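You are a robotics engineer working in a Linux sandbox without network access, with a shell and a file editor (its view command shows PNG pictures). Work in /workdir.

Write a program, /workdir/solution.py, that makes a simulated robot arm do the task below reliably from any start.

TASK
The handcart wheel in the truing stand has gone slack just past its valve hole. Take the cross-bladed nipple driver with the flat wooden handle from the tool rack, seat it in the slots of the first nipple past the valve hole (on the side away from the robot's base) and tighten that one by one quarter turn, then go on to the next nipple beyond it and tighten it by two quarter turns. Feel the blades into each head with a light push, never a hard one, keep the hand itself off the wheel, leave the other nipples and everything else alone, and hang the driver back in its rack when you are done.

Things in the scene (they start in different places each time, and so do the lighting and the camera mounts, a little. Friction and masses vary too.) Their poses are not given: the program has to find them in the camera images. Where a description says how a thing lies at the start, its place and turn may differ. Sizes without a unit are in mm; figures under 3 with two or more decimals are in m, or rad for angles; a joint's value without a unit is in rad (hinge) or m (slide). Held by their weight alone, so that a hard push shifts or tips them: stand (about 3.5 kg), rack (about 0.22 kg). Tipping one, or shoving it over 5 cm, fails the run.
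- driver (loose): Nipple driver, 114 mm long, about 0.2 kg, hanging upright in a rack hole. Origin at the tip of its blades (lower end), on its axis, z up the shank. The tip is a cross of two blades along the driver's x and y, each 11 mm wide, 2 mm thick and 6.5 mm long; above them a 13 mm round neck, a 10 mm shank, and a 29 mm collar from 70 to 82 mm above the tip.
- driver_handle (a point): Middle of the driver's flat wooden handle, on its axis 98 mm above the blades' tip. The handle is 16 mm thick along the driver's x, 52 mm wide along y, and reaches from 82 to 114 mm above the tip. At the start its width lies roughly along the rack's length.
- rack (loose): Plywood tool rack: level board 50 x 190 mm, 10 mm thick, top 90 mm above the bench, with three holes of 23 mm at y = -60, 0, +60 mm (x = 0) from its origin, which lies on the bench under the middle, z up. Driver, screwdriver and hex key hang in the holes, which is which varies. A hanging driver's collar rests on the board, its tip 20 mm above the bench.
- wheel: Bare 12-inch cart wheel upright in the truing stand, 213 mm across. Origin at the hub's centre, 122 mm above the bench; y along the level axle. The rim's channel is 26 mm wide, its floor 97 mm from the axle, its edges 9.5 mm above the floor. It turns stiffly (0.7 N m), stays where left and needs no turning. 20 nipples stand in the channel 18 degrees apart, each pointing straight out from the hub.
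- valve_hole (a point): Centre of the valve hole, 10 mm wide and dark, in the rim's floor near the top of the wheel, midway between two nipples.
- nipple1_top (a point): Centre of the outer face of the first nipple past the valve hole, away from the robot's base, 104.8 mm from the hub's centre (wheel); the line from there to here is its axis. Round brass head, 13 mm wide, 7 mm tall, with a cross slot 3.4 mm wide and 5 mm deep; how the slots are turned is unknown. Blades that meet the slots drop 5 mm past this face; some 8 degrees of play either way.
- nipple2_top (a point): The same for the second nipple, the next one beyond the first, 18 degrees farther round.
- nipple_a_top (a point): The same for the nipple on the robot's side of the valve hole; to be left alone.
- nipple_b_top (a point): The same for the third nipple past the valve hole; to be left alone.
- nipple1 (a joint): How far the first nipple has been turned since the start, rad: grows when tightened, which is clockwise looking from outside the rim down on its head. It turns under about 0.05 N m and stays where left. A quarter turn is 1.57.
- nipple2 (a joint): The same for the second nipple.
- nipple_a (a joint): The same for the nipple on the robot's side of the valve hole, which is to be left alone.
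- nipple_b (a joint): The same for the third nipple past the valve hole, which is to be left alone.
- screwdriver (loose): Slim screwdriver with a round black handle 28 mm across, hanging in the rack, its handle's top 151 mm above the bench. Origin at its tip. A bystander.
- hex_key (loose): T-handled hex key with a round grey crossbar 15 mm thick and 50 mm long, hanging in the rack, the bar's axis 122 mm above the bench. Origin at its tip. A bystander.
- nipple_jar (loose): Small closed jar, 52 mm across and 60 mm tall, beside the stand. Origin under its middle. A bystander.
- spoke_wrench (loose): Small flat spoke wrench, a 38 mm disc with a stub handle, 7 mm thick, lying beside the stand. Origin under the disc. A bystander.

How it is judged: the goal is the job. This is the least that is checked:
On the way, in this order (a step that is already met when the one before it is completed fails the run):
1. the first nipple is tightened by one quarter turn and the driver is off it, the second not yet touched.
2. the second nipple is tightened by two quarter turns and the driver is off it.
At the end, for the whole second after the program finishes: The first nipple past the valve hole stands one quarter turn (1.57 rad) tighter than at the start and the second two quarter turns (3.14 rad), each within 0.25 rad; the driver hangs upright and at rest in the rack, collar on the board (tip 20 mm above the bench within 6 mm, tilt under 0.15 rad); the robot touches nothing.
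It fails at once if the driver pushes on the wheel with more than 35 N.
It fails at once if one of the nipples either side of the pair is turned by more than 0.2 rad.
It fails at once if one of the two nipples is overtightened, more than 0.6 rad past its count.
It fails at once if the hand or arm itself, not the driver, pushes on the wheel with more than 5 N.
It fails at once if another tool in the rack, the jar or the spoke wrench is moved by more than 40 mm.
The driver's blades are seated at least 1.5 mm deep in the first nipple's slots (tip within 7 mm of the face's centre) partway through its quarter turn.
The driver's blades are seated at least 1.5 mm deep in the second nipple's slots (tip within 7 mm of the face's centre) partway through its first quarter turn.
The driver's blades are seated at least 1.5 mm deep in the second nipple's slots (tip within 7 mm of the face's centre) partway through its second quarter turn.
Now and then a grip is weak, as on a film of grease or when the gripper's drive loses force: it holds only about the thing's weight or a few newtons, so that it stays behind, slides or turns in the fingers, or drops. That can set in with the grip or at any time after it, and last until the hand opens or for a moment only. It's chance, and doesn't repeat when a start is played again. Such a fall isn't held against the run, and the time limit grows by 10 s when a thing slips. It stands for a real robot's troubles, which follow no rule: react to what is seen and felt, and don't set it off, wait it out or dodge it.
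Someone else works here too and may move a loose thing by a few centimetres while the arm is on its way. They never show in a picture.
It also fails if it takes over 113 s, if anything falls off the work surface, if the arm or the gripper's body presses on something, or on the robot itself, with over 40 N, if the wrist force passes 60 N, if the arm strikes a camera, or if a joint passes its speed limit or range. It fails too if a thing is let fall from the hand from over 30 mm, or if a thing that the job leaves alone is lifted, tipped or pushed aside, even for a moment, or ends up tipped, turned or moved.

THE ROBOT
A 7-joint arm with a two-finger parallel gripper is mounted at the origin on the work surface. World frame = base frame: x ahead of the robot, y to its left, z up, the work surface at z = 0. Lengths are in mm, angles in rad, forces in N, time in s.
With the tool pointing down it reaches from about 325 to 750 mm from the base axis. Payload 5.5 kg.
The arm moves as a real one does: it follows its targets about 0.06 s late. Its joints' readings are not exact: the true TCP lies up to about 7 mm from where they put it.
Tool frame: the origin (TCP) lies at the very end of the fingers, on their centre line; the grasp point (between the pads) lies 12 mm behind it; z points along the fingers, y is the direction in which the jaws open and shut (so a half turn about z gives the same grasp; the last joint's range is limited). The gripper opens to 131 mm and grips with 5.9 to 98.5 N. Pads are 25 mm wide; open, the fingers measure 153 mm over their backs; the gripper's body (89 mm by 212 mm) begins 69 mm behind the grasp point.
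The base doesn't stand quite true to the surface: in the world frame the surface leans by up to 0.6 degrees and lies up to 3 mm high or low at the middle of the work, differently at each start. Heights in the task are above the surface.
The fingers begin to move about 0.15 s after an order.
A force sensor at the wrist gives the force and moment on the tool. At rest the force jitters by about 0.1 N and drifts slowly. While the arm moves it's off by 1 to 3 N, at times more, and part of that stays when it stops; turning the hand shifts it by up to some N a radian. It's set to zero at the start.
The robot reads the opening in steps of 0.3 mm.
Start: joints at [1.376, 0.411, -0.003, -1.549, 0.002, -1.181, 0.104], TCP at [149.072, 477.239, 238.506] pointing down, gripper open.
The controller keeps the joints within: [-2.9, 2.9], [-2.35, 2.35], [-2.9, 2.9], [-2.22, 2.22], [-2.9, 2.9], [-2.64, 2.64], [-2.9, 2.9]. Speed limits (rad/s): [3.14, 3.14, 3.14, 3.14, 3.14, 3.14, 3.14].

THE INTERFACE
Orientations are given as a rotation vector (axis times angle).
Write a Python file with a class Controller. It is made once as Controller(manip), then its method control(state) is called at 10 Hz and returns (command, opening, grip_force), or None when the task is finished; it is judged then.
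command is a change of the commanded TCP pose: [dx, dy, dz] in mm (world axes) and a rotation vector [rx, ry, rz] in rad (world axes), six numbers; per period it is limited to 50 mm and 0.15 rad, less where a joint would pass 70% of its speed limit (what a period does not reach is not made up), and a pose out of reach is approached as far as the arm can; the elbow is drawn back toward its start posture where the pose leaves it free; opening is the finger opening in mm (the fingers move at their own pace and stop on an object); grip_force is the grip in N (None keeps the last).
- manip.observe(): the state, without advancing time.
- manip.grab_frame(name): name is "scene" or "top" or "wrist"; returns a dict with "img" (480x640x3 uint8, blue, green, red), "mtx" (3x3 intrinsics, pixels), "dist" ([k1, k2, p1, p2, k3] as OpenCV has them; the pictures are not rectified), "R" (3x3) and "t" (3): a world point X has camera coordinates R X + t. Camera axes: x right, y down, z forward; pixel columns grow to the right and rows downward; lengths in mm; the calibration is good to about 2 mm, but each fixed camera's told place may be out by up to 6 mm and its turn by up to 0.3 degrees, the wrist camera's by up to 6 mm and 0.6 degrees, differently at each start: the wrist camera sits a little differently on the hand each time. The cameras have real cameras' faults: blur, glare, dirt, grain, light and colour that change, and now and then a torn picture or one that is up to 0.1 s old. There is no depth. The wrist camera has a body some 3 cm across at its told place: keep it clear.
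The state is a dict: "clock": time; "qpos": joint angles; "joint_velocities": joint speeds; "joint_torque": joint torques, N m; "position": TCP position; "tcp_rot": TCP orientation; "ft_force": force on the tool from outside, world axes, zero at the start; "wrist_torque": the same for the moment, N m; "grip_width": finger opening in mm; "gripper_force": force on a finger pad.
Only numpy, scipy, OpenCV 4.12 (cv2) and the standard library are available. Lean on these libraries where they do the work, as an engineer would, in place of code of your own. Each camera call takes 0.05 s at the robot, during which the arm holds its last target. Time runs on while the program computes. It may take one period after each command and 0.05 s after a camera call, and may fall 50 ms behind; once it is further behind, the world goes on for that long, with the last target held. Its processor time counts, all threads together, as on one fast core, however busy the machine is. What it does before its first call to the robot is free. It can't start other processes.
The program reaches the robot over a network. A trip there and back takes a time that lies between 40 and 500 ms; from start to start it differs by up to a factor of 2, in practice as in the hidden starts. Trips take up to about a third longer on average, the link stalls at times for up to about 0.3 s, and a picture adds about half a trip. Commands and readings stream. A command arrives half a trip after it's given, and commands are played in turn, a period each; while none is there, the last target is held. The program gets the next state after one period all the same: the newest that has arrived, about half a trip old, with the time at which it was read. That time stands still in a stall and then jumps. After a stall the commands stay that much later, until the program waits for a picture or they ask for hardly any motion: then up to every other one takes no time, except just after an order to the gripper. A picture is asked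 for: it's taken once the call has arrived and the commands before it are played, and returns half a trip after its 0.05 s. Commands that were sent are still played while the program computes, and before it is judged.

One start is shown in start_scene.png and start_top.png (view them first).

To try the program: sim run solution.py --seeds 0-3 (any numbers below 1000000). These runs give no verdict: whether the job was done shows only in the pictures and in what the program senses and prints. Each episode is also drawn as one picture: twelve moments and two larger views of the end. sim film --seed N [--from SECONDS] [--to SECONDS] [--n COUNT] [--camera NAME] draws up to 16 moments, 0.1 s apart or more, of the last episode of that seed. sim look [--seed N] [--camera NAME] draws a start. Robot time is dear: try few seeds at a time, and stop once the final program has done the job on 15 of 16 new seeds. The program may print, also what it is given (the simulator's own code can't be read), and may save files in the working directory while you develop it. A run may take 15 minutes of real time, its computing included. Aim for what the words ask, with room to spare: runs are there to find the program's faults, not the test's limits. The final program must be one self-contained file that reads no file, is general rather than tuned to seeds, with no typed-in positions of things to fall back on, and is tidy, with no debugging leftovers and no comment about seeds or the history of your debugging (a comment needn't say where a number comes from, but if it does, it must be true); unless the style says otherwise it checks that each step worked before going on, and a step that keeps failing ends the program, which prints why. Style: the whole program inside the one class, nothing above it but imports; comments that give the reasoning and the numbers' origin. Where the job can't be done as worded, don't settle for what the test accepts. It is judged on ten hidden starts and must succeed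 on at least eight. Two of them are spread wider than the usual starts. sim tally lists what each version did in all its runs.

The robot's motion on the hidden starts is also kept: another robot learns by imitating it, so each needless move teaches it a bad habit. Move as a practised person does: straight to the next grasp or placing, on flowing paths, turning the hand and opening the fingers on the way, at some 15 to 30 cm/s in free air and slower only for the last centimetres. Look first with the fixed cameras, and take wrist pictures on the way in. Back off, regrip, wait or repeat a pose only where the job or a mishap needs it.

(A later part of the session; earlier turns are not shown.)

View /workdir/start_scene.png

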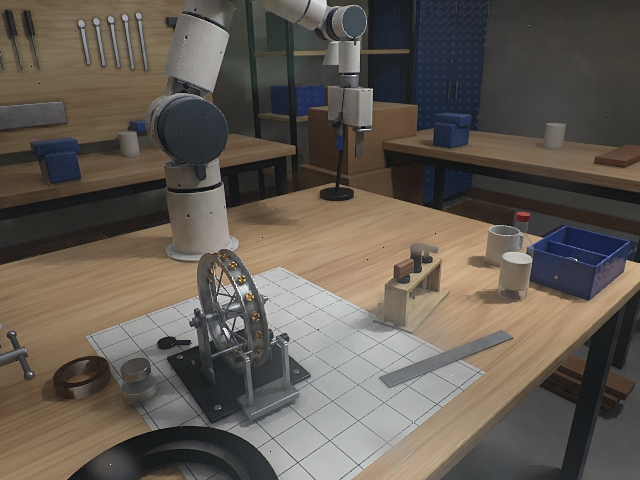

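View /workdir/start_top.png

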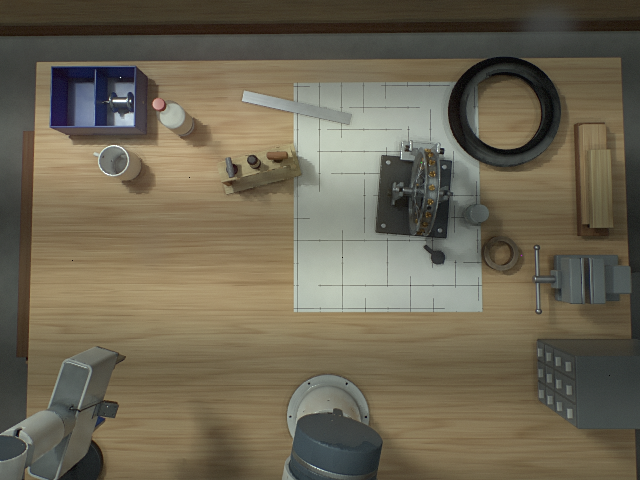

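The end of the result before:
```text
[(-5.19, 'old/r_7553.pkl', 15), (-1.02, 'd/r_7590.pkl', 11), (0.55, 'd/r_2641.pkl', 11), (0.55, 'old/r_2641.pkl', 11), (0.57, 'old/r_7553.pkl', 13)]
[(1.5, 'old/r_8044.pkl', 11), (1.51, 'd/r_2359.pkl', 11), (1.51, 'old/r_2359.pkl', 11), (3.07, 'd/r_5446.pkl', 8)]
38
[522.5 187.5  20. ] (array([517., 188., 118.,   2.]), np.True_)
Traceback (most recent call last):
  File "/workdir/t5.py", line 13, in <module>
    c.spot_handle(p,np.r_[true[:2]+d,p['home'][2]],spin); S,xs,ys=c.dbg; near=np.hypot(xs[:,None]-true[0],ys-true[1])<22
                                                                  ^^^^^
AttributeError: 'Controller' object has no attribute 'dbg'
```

```bash
cd /workdir && wc -l solution.py && cat solution.py
```

```bash
cd /workdir && cat mkdev.py fake.txt early.txt; sim tally | tail -40
```

```text
1132 solution.py
import itertools

import cv2
import numpy as np
from scipy import ndimage
from scipy.optimize import least_squares
from scipy.spatial.transform import Rotation


class Controller:
    """Tightens two spoke nipples with the cross-bladed driver and hangs it back.

    The blades have only 0.7 mm to spare in the slots, far less than the arm or the told camera
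    poses are good for. So the wrist camera is made to see both the driver's neck and the nipple,
    and the arm is trusted only for the last two centimetres between them.

    The job is one generator that yields a command per period. A pose is the place of the
    driver's tip (held or not), the hand's axis (fingers to wrist) and its spin about that axis.
    Units are mm, rad, N and s.
    """

    class Stop(Exception):
        """A step keeps failing: the program ends and says why."""

    class Slip(Exception):
        """The grip has failed: the driver goes back to the rack and is gripped again."""

    # From the task's description.
    UP = np.array([0.0, 0.0, 1.0])
    PITCH = np.radians(18)      # between nipples
    FACE = 104.8                # hub to a nipple's face
    SLOT = 5.0                  # depth of the slots
    HUB = 122.0                 # hub above the bench
    HANDLE = 98.0               # tip to the middle of the handle
    COLLAR = 70.0               # tip to the underside of the collar
    HANGING = 20.0              # tip above the bench in the rack

    # Gripped squarely, the handle hides the tip from the wrist camera. With the pads near the
    # camera's end of the handle and the hand 4 degrees askew, half of the neck shows. The
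    # fingertips end 90 mm above the tip, 8 mm short of the collar.
    SKEW = np.radians(4)
    GRIP_TIP = np.array([-4.0, 0.0, 90.0])
    GRIP_FORCE = 70.0
    CLEAR_OPENING = 50.0        # 17 mm beside each face of the handle

    # From a fit of the arm's links to its joint readings: the shoulder's height, the wrist's
    # place behind the TCP, and how far apart they can be before the elbow has to swing out.
    SHOULDER = np.array([0.0, 0.0, 355.0])
    WRIST = -384.0
    STRETCH = 792.0

    # The hand turns this much before the nipple follows: the 8 degrees of play plus wind-up,
    # measured by comparing the slots before and after a turn.
    LOST_MOTION = np.radians(12)

    def __init__(self, manip):
        self.manip = manip
        self.state = None
        self.fresh = True                   # False while a stalled link repeats the last state
        self.opening = self.CLEAR_OPENING
        self.tip = self.GRIP_TIP.copy()     # the driver's tip in the tool frame
        self.skew = self.SKEW               # the driver's tilt in the hand, tip toward the camera
        self.holding = False
        self.weak = None                    # weak readings of this grip; None while it is not watched
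        self.zero = np.zeros(6)             # the wrist sensor's reading with nothing touched
        self.height_known = False           # whether the rack's height has been measured
        self.neck_views = []                # the latest wrist pictures taken with this grip
        self.slots, self.first_slots = {}, {}
        self.turned, self.finished = [0.0, 0.0], set()
        self.steps = self.job()

    def control(self, state):
        self.fresh = self.state is None or state["clock"] > self.state["clock"]
        self.state = state
        try:
            return next(self.steps), self.opening, self.GRIP_FORCE
        except StopIteration:
            return None
        except self.Stop as reason:
            print("Stopped:", reason)
            return None

    def say(self, text):
        print(f"{self.state['clock']:5.1f} s  {text}")

    # ------------------------------------------------------------------ the job

    def job(self):
        self.survey()
        for slips in range(5):
            try:
                if slips:
                    yield from self.recover()
                if len(self.finished) < 2:
                    yield from self.take_driver()
                    yield from self.tighten_both()
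                    yield from self.hang_driver()
                self.say("done")
                return
            except self.Slip as what:
                self.say(what)
        raise self.Stop("five grips in a row have gone wrong")

    def survey(self):
        """Rough places from the fixed cameras; the wrist camera's true mount from the fingers."""
        for _ in range(3):
            frame = self.manip.grab_frame("top")
            self.wheel, wheel_seen = self.find_wheel(frame)
            self.home, self.rack_yaw, driver_seen = self.find_driver(frame, self.manip.grab_frame("scene"))
            if wheel_seen and driver_seen:
                break
        else:
            raise self.Stop("the fixed cameras show no wheel or no driver")
        for _ in range(3):
            frame = self.manip.grab_frame("wrist")
            state = self.manip.observe()
            if self.calibrate(frame, state):
                break
        else:
            raise self.Stop("the wrist camera does not show the fingers")
        self.tcp, self.hand = state["position"].copy(), Rotation.from_rotvec(state["tcp_rot"]).as_matrix()
        self.at, self.axis = self.tcp + self.hand @ self.tip, -self.hand[:, 2]
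        self.spin = self.spin_towards(self.axis, self.hand[:, 0])

    def over_rack(self, spin):
        """Where the wrist camera sees the handle, with the fingertips some 40 mm over the tallest tool."""
        return self.home + 80 * self.UP - 20 * self.level(spin)

    def locate_driver(self):
        """Sets home, the tip of the hanging driver, from wrist pictures taken on the way in."""
        spin = self.spin_at_rack()
        # The handle's height takes two views, the first from 90 mm short. After that one is enough.
        aside = np.cross(self.UP, self.level(spin))
        aside *= 90 * np.sign(aside @ (self.at - self.home))
        short, past = aside + 20 * self.UP, 20 * self.UP - aside
        shifts = (0, 0, short, 0) if self.height_known else (short, 0, past, 0, short, 0)
        views = []
        for shift in shifts:
            yield from self.move(self.over_rack(spin) + shift, self.upright(spin), spin)
            frame = yield from self.look()
            handle, seen = self.spot_handle(frame, self.home, spin)
            if not seen:
                continue
            self.home[:2] = handle[:2]
            if not np.any(shift):
                spin = handle[3]        # from aside the handle looks too fat to show its yaw well
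            views = views[-1:] + [(frame, handle)]
            if self.height_known:
                handle, seen = self.fit_handle(views[-1:], spin, handle[2], 0.3)
            elif np.linalg.norm(self.eye(views[0][0]) - self.eye(frame)) > 60:
                handle, seen = self.fit_handle(views, spin, handle[2], 10)
            else:
                continue
            if seen:
                self.home, self.rack_yaw, self.height_known = handle[:3] - self.HANDLE * self.UP, handle[3], True
                return
        raise self.Stop("the wrist camera cannot place the driver's handle")

    def grip(self, spin):
        yield from self.move(self.home, self.upright(spin), spin, via=[self.home + 45 * self.UP], speed=150)
        yield from self.wait(1)
        self.opening = 0.0
        for _ in range(20):
            yield from self.wait(1)
            if self.state["gripper_force"] > 0.5 * self.GRIP_FORCE and self.state["grip_width"] < 18:
                break
        else:
            raise self.Slip("the grip does not build up")
        if not 14.5 < self.state["grip_width"] < 17.5:
            raise self.Slip("the fingers did not close on the 16 mm handle")

    def take_driver(self):
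        self.opening, self.skew = self.CLEAR_OPENING, self.SKEW
        self.tip_is(self.GRIP_TIP)
        yield from self.locate_driver()
        spin = self.rack_yaw
        yield from self.grip(spin)
        self.holding, self.weak = True, 0
        # The jaws centre the handle across them; along them it stays where it hung.
        self.tip_is(self.read_hand().T @ (self.home - self.state["position"]) * [1, 0, 1])
        top = self.home + 150 * self.UP
        yield from self.move(self.over_hole(spin), self.upright(spin), spin, via=[top, top], speed=220)
        self.neck_views = []
        frame = yield from self.look()
        if self.has_swung(frame):
            raise self.Slip("the driver sits crooked in the fingers")
        self.measure_tip(frame)
        self.say("holding the driver")

    def over_hole(self, spin):
        """The tip 19 mm above the tallest tool. From here the neck shows against bare board, beside the hole."""
        return self.home + 150 * self.UP - 8 * self.level(spin)

    def measure_tip(self, frame):
        """Updates the tip's place in the hand with one more picture of the neck."""
        # A shadow or the grey rim may swallow part of the neck, but not the same part in every picture.
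        self.neck_views = self.neck_views[-4:] + [frame]
        tip, score = self.fit_neck(self.neck_views, self.tip)
        if len(self.neck_views) > 1:
            newest, clarity = self.fit_neck([frame], self.tip)
            if clarity > 0.35 and np.linalg.norm(newest - tip) > 1.5:
                self.say("the driver has shifted in the fingers")
                self.neck_views, tip, score = [frame], newest, clarity
        if score > (0.08 if len(self.neck_views) > 2 else 0.25):
            self.tip_is(tip)

    def has_swung(self, frame):
        """Whether the driver has swung about the pads; if so, its tilt is allowed for from now on."""
        # Ordinary grips scatter by 5 mm. Beyond 21 the round hole in the board could pass for the neck.
        tip, clarity = self.fit_neck([frame], self.GRIP_TIP, beyond=21)
        swing, lever = tip[0] - self.tip[0], self.tip[2] + 12       # to the middle of the pads
        if clarity < 0.35 or swing < 7:
            return False
        self.skew, self.neck_views = self.SKEW + np.arcsin(swing / lever), []
        self.tip_is([tip[0], tip[1], lever * np.cos(self.skew - self.SKEW) - 12])
        return True

    def tighten_both(self):
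        # With the rim lying across the picture, six nipples and the valve hole are in view.
        across = self.wheel[3] + np.pi / 2
        goal = self.on_wheel(0.4, self.FACE + 40) - 22 * self.level(across)
        bend = np.r_[0.9 * self.at[:2] + 0.1 * goal[:2], goal[2] + 20]
        yield from self.move(goal, self.nipple_frame(0.4)[:, 2], across, via=[bend])
        for _ in range(3):
            frame = yield from self.look()
            if self.fit_wheel(frame):
                break
        else:
            raise self.Stop("the wrist camera cannot place the nipples")
        self.neck_views.append(frame)
        self.slots = {k: self.fit_head(frame, k)[1] for k in (0, 1)}
        for k in (0, 1):
            if k not in self.finished:
                yield from self.tighten(k)

    def tighten(self, k):
        # The pictures read the slots to about 0.05 rad, so 0.15 by picture is inside the 0.25 allowed.
        count, tolerance = (k + 1) * np.pi / 2, 0.15
        for attempt in range(3):
            if not (yield from self.sight_nipple(k, count - self.turned[k], attempt > 0)):
                self.say(f"the slots of nipple {k + 1} do not show")
                continue
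            if abs(count - self.turned[k]) > tolerance:
                contact, followed = (yield from self.seat(k)), False
                if contact == "face":
                    contact = yield from self.feel_for_slots(k)
                if contact:
                    followed = yield from self.turn(k, count - self.turned[k])
                yield from self.withdraw(k)
                if contact == "unsure" and not followed:
                    self.lower_face(k, self.SLOT)       # so it was the face that the blades had touched
                proof = "picture" if (yield from self.read_nipple(k, 2)) else "feel alone"
                self.say(f"nipple {k + 1} stands {self.turned[k]:.2f} rad tighter, by {proof}")
            if abs(count - self.turned[k]) <= tolerance:
                self.finished.add(k)
                return
        raise self.Slip(f"nipple {k + 1} will not come to its count; the driver may have moved in the fingers")

    def spin_for_slots(self, k, around):
        """The spin nearest to around that lays the blades along the slots."""
        frame = self.nipple_frame(k)
        slot = frame[:, :2] @ [np.cos(self.slots[k]), np.sin(self.slots[k])]
        return self.near(self.spin_towards(frame[:, 2], slot), around, np.pi / 2)

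    def read_nipple(self, k, settle):
        """Puts the wheel's model exactly on this nipple's line of sight and reads how far it has turned."""
        for _ in range(2):
            frame = yield from self.look(settle)
            if self.measure_head(frame, k):
                self.measure_tip(frame)
                # The cross looks the same every quarter turn; the hand's own turn tells which one it is.
                if self.turned[k] == 0:
                    self.first_slots[k] = self.slots[k]
                self.turned[k] = self.near(self.first_slots[k] - self.slots[k], self.turned[k], np.pi / 2)
                return True
        return False

    def measure_head(self, frame, k):
        def shift_to(pixel, radius):
            point, axis, eye = self.on_wheel(k, radius), self.nipple_frame(k)[:, 2], self.eye(frame)
            ray = self.at_height(frame, pixel, point[2])[0] - eye
            shift = eye + ray * ((point - eye) @ axis) / (ray @ axis) - point
            self.wheel[:3] += shift
            return np.linalg.norm(shift)

        # From one hand pose to the next the model seems to move by up to 4 mm. The brass outline is
        # found that far off, the slots only within 2 mm.
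        before = self.wheel.copy()
        shift_to(self.head_pixel(frame, self.yellowness(frame), self.wheel, k, 0.65), self.FACE - 3.5)
        outlined = self.wheel[:3].copy()
        for _ in range(2):
            pixel, slots, seen = self.fit_head(frame, k)
            if shift_to(pixel, self.FACE) < 1.2 and seen and np.linalg.norm(self.wheel[:3] - outlined) < 2.5:
                self.slots[k] = slots
                return True
        self.wheel = before
        return False

    def sight_nipple(self, k, angle, anew):
        """Stops just short of the nipple, blades turned to its slots, and looks past the neck at it."""
        # The cross fits every quarter turn: take the nearest fit from which the last joint, which
        # runs against the spin, stays within 2.6 rad over the whole turn. A new try starts a
        # quarter turn back, so that glare which misled the last picture falls elsewhere.
        joint = self.state["qpos"][6]
        start = np.clip(joint - anew * np.pi / 2, -2.5 + np.pi / 4, 2.6 - np.pi / 4 - max(angle, 0) - self.LOST_MOTION)
< truncated lines 307-896 >
...ck = self.plan_view(frame, -self.log_colours(frame, 0.8)[2], xs, ys, height)
        score = self.contrast(black, beside & (radius > 10) & (radius < 14.5), beside & (radius > 15.5) & (radius < 20))
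        score *= np.hypot(xs[:, None] - handle[0], ys - handle[1]) < 14
        i, j = np.unravel_index(score.argmax(), score.shape)
        collar = np.array([xs[0] + step * self.peak(score[:, j]), ys[0] + step * self.peak(score[i]), height])
        handle = self.fit_handle([(frame, handle)], self.spin, handle[2], 0.3)[0]
        return collar, (handle[:3] - collar) @ left

    def fit_neck(self, frames, tip, beyond=6):
        """The tip in the tool frame and a score (0.5 is clear), from the neck's arc in pictures of one grip.

        It is sought from 6 mm short of the given tip, where the handle hides it, to beyond mm past it.
        """
        arc = np.radians(np.r_[-60:-14:9, 15:61:9])     # a blade sticks out in the middle
        ring = np.c_[np.cos(arc), np.sin(arc), 0 * arc]

        def pixels(points):
            return self.project(frames[0], points @ frames[0]["hand"].T + frames[0]["tcp"])

        def outline(tips, radius=6.5):
            return pixels(tips[..., None, :] + Rotation.from_euler("y", self.skew).apply(radius * ring - [0, 0, 6.5]))

        normals = outline(tip, 7.5) - outline(tip)
        normals /= np.linalg.norm(normals, axis=1, keepdims=True)
        tangents = normals @ [[0, 1], [-1, 0]]
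        aside = 0.3 + beyond / 5    # the jaws centre the handle, and the tip with it unless that has swung far
        tips = np.r_[tip[0], 0, tip[2]] + np.mgrid[-6:beyond:0.3, -aside:aside + 0.1:0.3, 0:1].reshape(3, -1).T
        points, handle, score = outline(tips), pixels(np.array([[10, y, -15] for y in (-3, 0, 3)])), 0
        for frame in frames:
            # An edge all along the arc, plain within. The handle's corner is like that too, but red.
            colours, inner = self.log_colours(frame, 0.6), points - 2.5 * normals
            across, along, within = (np.linalg.norm(
                [self.sample(c, middle + step) - self.sample(c, middle - step) for c in colours], axis=0)
                for middle, step in ((points, normals), (points, tangents), (inner, 0.7 * normals)))
            red = colours[2] - colours[1]
            grey = np.tanh(np.clip(self.sample(red, handle).mean() - self.sample(red, inner), 0, None) / 0.08)
            score = score + (grey * (across - along - within) / (across + along + within + 0.1)).mean(1)
        tip = tips[score.argmax()]
        points, seen, weights = outline(tip), [], []
        for frame in frames:
            light = frame["img"][..., 1:].astype(np.float32).sum(2)
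            slopes = np.abs(self.slopes(light, points, normals, 2.0)) / (self.sample(light, points)[:, None] + 24)
            seen.append(self.edges(slopes, points, normals))
            weights.append(np.tanh(slopes.max(1) / 0.1))
        fit = least_squares(lambda x: (((outline(np.r_[x, tip[2]]) - seen) * normals).sum(2) * weights).ravel(),
                            tip[:2], loss="soft_l1", f_scale=0.2)
        return np.r_[fit.x, tip[2]], score.max() / len(frames)

    def find_hole(self, frame, guess):
        """The 23 mm circle on the board whose edge runs round it all the way, whatever shows through it."""
        step = 0.7
        xs, ys = guess[:2, None] + np.arange(-70, 70, step)
        board = self.plan_view(frame, self.log_colours(frame, 0.7)[1], xs, ys, guess[2])
        dy, dx = (cv2.Sobel(board, -1, *d) / 8 for d in ((1, 0), (0, 1)))
        score = np.zeros_like(board)
        for angle in np.linspace(0, 2 * np.pi, 36, endpoint=False):
            c, s = np.cos(angle), np.sin(angle)
            radial, tangential = np.abs(dx * c + dy * s), np.abs(dy * c - dx * s)
            round_edge = (radial - tangential) / (radial + tangential + 0.015)
            score += np.roll(round_edge, np.round(-11.5 / step * np.array([c, s])).astype(int), (0, 1)) / 36
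        score = cv2.GaussianBlur(score, (0, 0), 0.8)
        # The screwdriver's top is as round, but black. And the hole is most likely where the driver
        # came from; one farther off has to be much clearer.
        wood = self.plan_view(frame, self.yellowness(frame), xs, ys, guess[2])
        score *= cv2.blur(wood, (19, 19)) > 0.6 * np.median(wood)
        score *= np.where(np.hypot(xs[:, None] - guess[0], ys - guess[1]) < 8, 1, 0.65)
        i, j = np.unravel_index(score.argmax(), score.shape)
        return np.array([xs[i], ys[j], guess[2]]), score.max() > 0.18

    # ------------------------------------------------------------------ seeing the wheel

    def nipple_frame(self, k, wheel=None):
        """Axes of nipple k (0: the first past the valve hole): x along the rim, z out from the hub.

        A wheel is its hub's x, y, z, its yaw, and the first nipple's angle from the top.
        """
        wheel = self.wheel if wheel is None else wheel
        return Rotation.from_euler("yz", [wheel[4] + k * self.PITCH, wheel[3]]).as_matrix()

    def on_wheel(self, k, radius=FACE, wheel=None):
        wheel = self.wheel if wheel is None else wheel
        return wheel[:3] + radius * self.nipple_frame(k, wheel)[:, 2]

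    def find_wheel(self, frame):
        """The best arc of seven brass spots, and the dark valve hole in one of its gaps."""
        b, g, r = self.log_colours(frame, 0.6)
        heads, scale = 101.0, frame["mtx"][0, 0] / (self.eye(frame)[2] - 222)

        def spots(image, size):
            return cv2.GaussianBlur(image, (0, 0), size * scale) - cv2.GaussianBlur(image, (0, 0), 2.2 * size * scale)

        def radial(yaw, angle):
            yaw, angle = np.broadcast_arrays(yaw, angle)
            return np.stack([np.sin(angle) * np.cos(yaw), np.sin(angle) * np.sin(yaw), np.cos(angle)], -1)

        # Any two yellow spots one pitch apart may be the two nipples astride the top.
        brass = spots((r + g) / 2 - b, 3.5)
        v, u = np.nonzero(brass == ndimage.maximum_filter(brass, 5))
        points = self.at_height(frame, np.c_[u, v][np.argsort(-brass[v, u])], self.HUB + heads)
        reach = np.hypot(points[:, 0], points[:, 1])
        points = points[(reach > 250) & (reach < 850) & (points[:, 0] > 150)][:120]
        gap = points[None] - points[:, None]
        outward = np.einsum("ijk,ik->ij", gap, points) > 0
        i, j = np.nonzero(outward & (np.abs(np.linalg.norm(gap, axis=2) - 31) < 5))
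        if len(i) == 0:
            return None, False
        yaw = (np.arctan2(gap[i, j, 1], gap[i, j, 0])[:, None] + np.linspace(-0.14, 0.14, 5))[..., None]
        phase = np.linspace(-self.PITCH, 0, 7)
        hub = (points[i] + points[j])[:, None, None] / 2 - heads * radial(yaw, phase + self.PITCH / 2)
        hub[..., 2] = self.HUB
        angles = np.arange(-3, 4) * self.PITCH
        on, between = (self.sample(brass, self.project(
            frame, hub[..., None, :] + heads * radial(yaw[..., None], phase[:, None] + angles + shift)))
            for shift in (0, self.PITCH / 2))
        score = np.sort(on - between, -1)[..., :5].mean(-1)
        pair, turn, step = np.unravel_index(score.argmax(), score.shape)
        x = np.r_[hub[pair, turn, step, :2], yaw[pair, turn, 0], phase[step]]

        def model(x, angles, radius):
            return self.project(frame, np.r_[x[:2], self.HUB] + radius * radial(x[2], x[3] + angles))

        window = np.mgrid[-3:4, -3:4].reshape(2, -1).T * scale
        for _ in range(2):
            seen = model(x, angles, heads)
            for _ in range(3):
                weight = np.clip(self.sample(brass, seen[:, None] + 2 * window), 0, None) ** 2 + 1e-9
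                seen = seen + weight @ (2 * window) / weight.sum(1, keepdims=True)
            x = least_squares(lambda x: (model(x, angles, heads) - seen).ravel(), x,
                              loss="soft_l1", f_scale=0.4, x_scale=[1, 1, 0.01, 0.01]).x
        gaps = angles + self.PITCH / 2
        gaps = gaps[np.abs(gaps + x[3]) < 0.75]
        dark = self.sample(-spots((b + g + r) / 3, 2.5), model(x, gaps, 97)[:, None] + 0.4 * window).max(1)
        wheel = np.r_[x[:2], self.HUB, x[2], x[3] + gaps[dark.argmax()] + self.PITCH / 2]
        return wheel, score.max() > 0.025 and dark.max() > 0.04

    def yellowness(self, frame):
        b, g, r = self.log_colours(frame, 0.7)
        return (r + g) / 2 - b

    def head_pixel(self, frame, brass, wheel, k, step):
        """The middle of a head, within 16 steps (pixels): where its silhouette best parts brass from grey."""
        axis, middle = self.nipple_frame(k, wheel)[:, 2], self.on_wheel(k, self.FACE - 3.5, wheel)
        angles = np.linspace(0, 2 * np.pi, 32, endpoint=False)
        sight = middle - self.eye(frame)
        out = np.cross(sight, np.c_[np.cos(angles), np.sin(angles)] @ frame["R"][:2])
        out /= np.linalg.norm(out, axis=1, keepdims=True)
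        radial = out - np.outer(out @ axis, axis)
        radial /= np.linalg.norm(radial, axis=1, keepdims=True)
        outline = middle + 6.5 * radial + 3.5 * np.outer(np.tanh(20 * out @ axis), axis)
        shifts = step * np.mgrid[-16:17, -16:17].transpose(1, 2, 0)[:, :, None]
        inner, outer = (self.sample(brass, self.project(frame, outline + s * out) + shifts) for s in (-1.3, 1.3))
        score = (inner - outer).mean(2)
        i, j = np.unravel_index(score.argmax(), score.shape)
        return self.project(frame, middle) + step * (np.array([self.peak(score[:, j]), self.peak(score[i])]) - 16)

    def fit_wheel(self, frame):
        """Places the wheel from the four heads that face the wrist camera; the others merge with reflections."""
        wheel, seen = self.find_wheel(frame)
        if not seen or np.linalg.norm(wheel[:2] - self.wheel[:2]) > 70:
            return False
        brass, heads = self.yellowness(frame), range(-1, 3)
        # The hub's height above the rack and the top camera's angle are each about as good as
        # these four heads, so they count as measurements too.
        height, angle = self.home[2] - self.HANGING + self.HUB, self.near(self.wheel[4], wheel[4], self.PITCH)
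        for _ in range(3):
            seen = [self.head_pixel(frame, brass, wheel, k, 0.25) for k in heads]

            def misfit(w):
                pixels = self.project(frame, [self.on_wheel(k, self.FACE - 3.5, w) for k in heads])
                return np.r_[(pixels - seen).ravel(), 0.25 * (w[2] - height), 30 * (w[4] - angle)]

            fit = least_squares(misfit, wheel, loss="soft_l1", x_scale=[1, 1, 1, 0.01, 0.01])
            wheel = fit.x
        if np.abs(fit.fun[:8]).max() > 2.5:
            return False
        # The fit's height is at times 5 mm too low, which would bring the blades down early and hard.
        # So the wheel is slid along the line of sight, most of the way to the height told by the rack.
        sight = self.eye(frame) - self.on_wheel(0, wheel=wheel)
        wheel[:3] += 0.7 * (height - wheel[2]) * sight / sight[2]
        self.wheel = wheel
        return True

    def fit_head(self, frame, k):
        """The pixel of a head's face centre and the angle of its slots.

        The head is ray-cast into face, slot walls, slot floor, side and background. Their colours
        depend on the light, so for every shift and angle they are found by linear regression, and
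        the shift and angle that leave the least unexplained win.
        """
        axes, centre = self.nipple_frame(k), self.on_wheel(k)
        eye = axes.T @ (self.eye(frame) - centre)
        sight = eye / np.linalg.norm(eye)
        across = np.cross([0, 1, 0], sight) / np.hypot(sight[0], sight[2])
        plane = np.array([across, np.cross(sight, across)])
        step, slack = 0.3, 7
        grid = np.mgrid[-34:35, -34:35] * step
        spots = grid.transpose(1, 2, 0) @ plane - [0, 0, 3.5]
        pixels = self.project(frame, centre + spots @ axes.T).astype(np.float32)
        patch = cv2.remap(frame["img"].astype(np.float32), pixels, None, cv2.INTER_CUBIC)
        patch = patch @ np.array([[-1, 0.3, 0.7], [0.1, 0.25, 0.15]]).T      # yellowness, brightness
        # Glare on the rim would outweigh the slots, so nothing counts as brighter than the head.
        patch = np.minimum(patch, np.percentile(patch[np.hypot(*grid) < 5], 95, axis=0))
        # Where each ray is, every half millimetre down the 7 mm head; the slots end at level 10.
        depths = np.linspace(0, 7, 15)[:, None, None] + spots[..., 2]
        x, y = ((spots[..., i] - depths * sight[i] / sight[2]).astype(np.float32) for i in (0, 1))
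        radius = np.hypot(x, y)
        inside = np.clip((6.5 - radius) / step + 0.5, 0, 1)
        used = (radius.min(0) < 8)[::2, ::2]
        rows, cols = np.nonzero(used)
        shifts = np.arange(2 * slack + 1)
        padded = np.pad(patch, ((slack, slack), (slack, slack), (0, 0)), mode="edge")
        colours = padded[2 * rows[:, None, None] + shifts[:, None], 2 * cols[:, None, None] + shifts]
        colours = colours.reshape(len(rows), -1)
        blur = 0.9 * np.linalg.norm(eye) / frame["mtx"][0, 0] / step
        p, q = grid / 6.5
        back, angles, cost = 1 - inside.max(0), np.radians(np.arange(0, 90, 7.5)), []
        for angle in angles:
            a = np.abs(x[:11] * np.cos(angle) + y[:11] * np.sin(angle))
            b = np.abs(y[:11] * np.cos(angle) - x[:11] * np.sin(angle))
            solid = np.maximum.accumulate(inside[:11] * np.clip((np.minimum(a, b) - 1.7) / step + 0.5, 0, 1))
            walls = np.diff(solid, axis=0) * inside[:10]
            wall_a, wall_b = (walls * (a < b)[1:]).sum(0), (walls * (a >= b)[1:]).sum(0)
            face, floor = solid[0], (1 - solid[-1]) * inside[10]
            side = 1 - back - face - wall_a - wall_b - floor
            parts = [face, face * p, face * q, wall_a, wall_b, floor, side, side * p, side * q,
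                     back, back * p, back * q, back * p * q, back * (p * p - q * q)]
            A = np.stack([cv2.GaussianBlur(m.astype(float), (0, 0), blur)[::2, ::2][used] for m in parts], 1)
            fitted = A @ np.linalg.solve(A.T @ A + 0.05 * np.eye(len(parts)), A.T @ colours)
            cost.append(((colours - fitted) ** 2).mean(0).reshape(len(shifts), len(shifts), 2).sum(2))
        cost = np.array(cost)
        t, i, j = np.unravel_index(cost.argmin(), cost.shape)
        shift = (np.array([self.peak(-cost[t, :, j]), self.peak(-cost[t, i])]) - slack) * step
        by_angle = cost.min((1, 2))
        angle = angles[t] + (self.peak(-by_angle.take([t - 1, t, t + 1], mode="wrap")) - 1) * angles[1]
        explained = 1 - cost.min() / patch[::2, ::2][used].var(0).sum()
        # Slots that really show fit a quarter worse or more when turned by 15 degrees; glare does not.
        sharp = by_angle.take([t - 2, t + 2], mode="wrap").mean() > 1.19 * by_angle[t]
        return self.project(frame, centre + axes @ (shift @ plane)), angle, explained > 0.7 and sharp
```

```text
import sys
s=open('solution.py').read()
s+='''

import pickle, sys, traceback
np.set_printoptions(suppress=True,linewidth=200)
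Base = Controller
class Controller(Base):
    def __init__(s, m):
        s.log=[]; s.pics=[]; s.key=None
        class M:
            def observe(_): return m.observe()
            def grab_frame(_, n):
                f=m.grab_frame(n)
                if s.key is None: s.key=int(abs(f['t'][0]*1000))%10000; print('key',s.key)
                s.pics.append(dict(f,name=n,i=len(s.log),where='start',st=m.observe())); return f
        super().__init__(M())
    def stack(s):
        g=s.steps; n=[]
        while g is not None: n.append(g.gi_code.co_name); g=g.gi_yieldfrom
        return n
    def look(s,*a):
        f=yield from super().look(*a)
        s.pics[-1]=dict(f,name='wrist',i=len(s.log),where=s.log[-1]['tag'],tip=s.tip.copy(),wheel=s.wheel.copy(),home=s.home.copy(),mount=s.mount); return f
    def control(s, st):
        try: r=super().control(st)
        except Exception: traceback.print_exc(file=sys.stdout); r=None
        if r is None or st["clock"]>108 or np.linalg.norm(st["ft_force"])>25 or "hang_driver" in s.stack(): pickle.dump((s.log,s.pics),open('/workdir/d/r_%d.pkl'%s.key,'wb'))
        if r is not None: s.log.append(dict(st,tag='/'.join(x for x in s.stack()[1:] if x!='tighten_both'),tcp=s.tcp.copy(),hand=s.hand.copy(),tip=s.tip.copy(),zero=getattr(s,'zero',None),wheel=s.wheel.copy(),axis=s.axis.copy(),spin=s.spin,cmd=r[0]))
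        return r
'''
if len(sys.argv)>1: s+=open(sys.argv[1]).read()
open('dev.py','w').write(s)
    faked=False
    def watch_grip(s):
        super().watch_grip()
        if not s.faked and 0 in s.finished and s.turned[1]>1: s.faked=True; s.weak=3
    def take_driver(s):
        s.opening, s.skew = s.CLEAR_OPENING, s.SKEW
        yield from s.locate_driver()
        raise s.Stop('located %s'%s.home)
versions 1-8: 38 runs
version 9, solution.py: 4 runs, on seeds 12-15; peak wrist force 17 N, highest fall 0 mm, largest shift of a thing to be left alone 0 mm
version 10, dev.py: 6 runs, on seeds 16-21; peak wrist force 26 N, highest fall 0 mm, largest shift of a thing to be left alone 40 mm
version 11, dev.py: 4 runs, on seeds 16,19-21; peak wrist force 33 N, highest fall 0 mm, largest shift of a thing to be left alone 1 mm
version 12, dev.py: 6 runs, on seeds 19,21-25; peak wrist force 17 N, highest fall 0 mm, largest shift of a thing to be left alone 0 mm
version 13, solution.py: 8 runs, on seeds 24-31; peak wrist force 21 N, highest fall 0 mm, largest shift of a thing to be left alone 0 mm
version 14, dev.py: 2 runs, on seeds 24,28; peak wrist force 2 N, highest fall 0 mm, largest shift of a thing to be left alone 0 mm
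version 15, solution.py: 9 runs, on seeds 28,32-39; peak wrist force 43 N, highest fall 0 mm, largest shift of a thing to be left alone 0 mm
version 16, dev.py: 1 runs, on seeds 39; peak wrist force 3 N, highest fall 0 mm, largest shift of a thing to be left alone 0 mm
version 17, probe2.py: 40 runs, on seeds 12-51; peak wrist force 1 N, highest fall 0 mm, largest shift of a thing to be left alone 0 mm
version 18, solution.py: 19 runs, on seeds 33,38-39,60-75; peak wrist force 37 N, highest fall 0 mm, largest shift of a thing to be left alone 0 mm
version 19, dev.py: 1 runs, on seeds 39; peak wrist force 21 N, highest fall 0 mm, largest shift of a thing to be left alone 0 mm
version 20, dev.py: 2 runs, on seeds 74-75; peak wrist force 19 N, highest fall 0 mm, largest shift of a thing to be left alone 16 mm
The program as it stands hasn't run.
```

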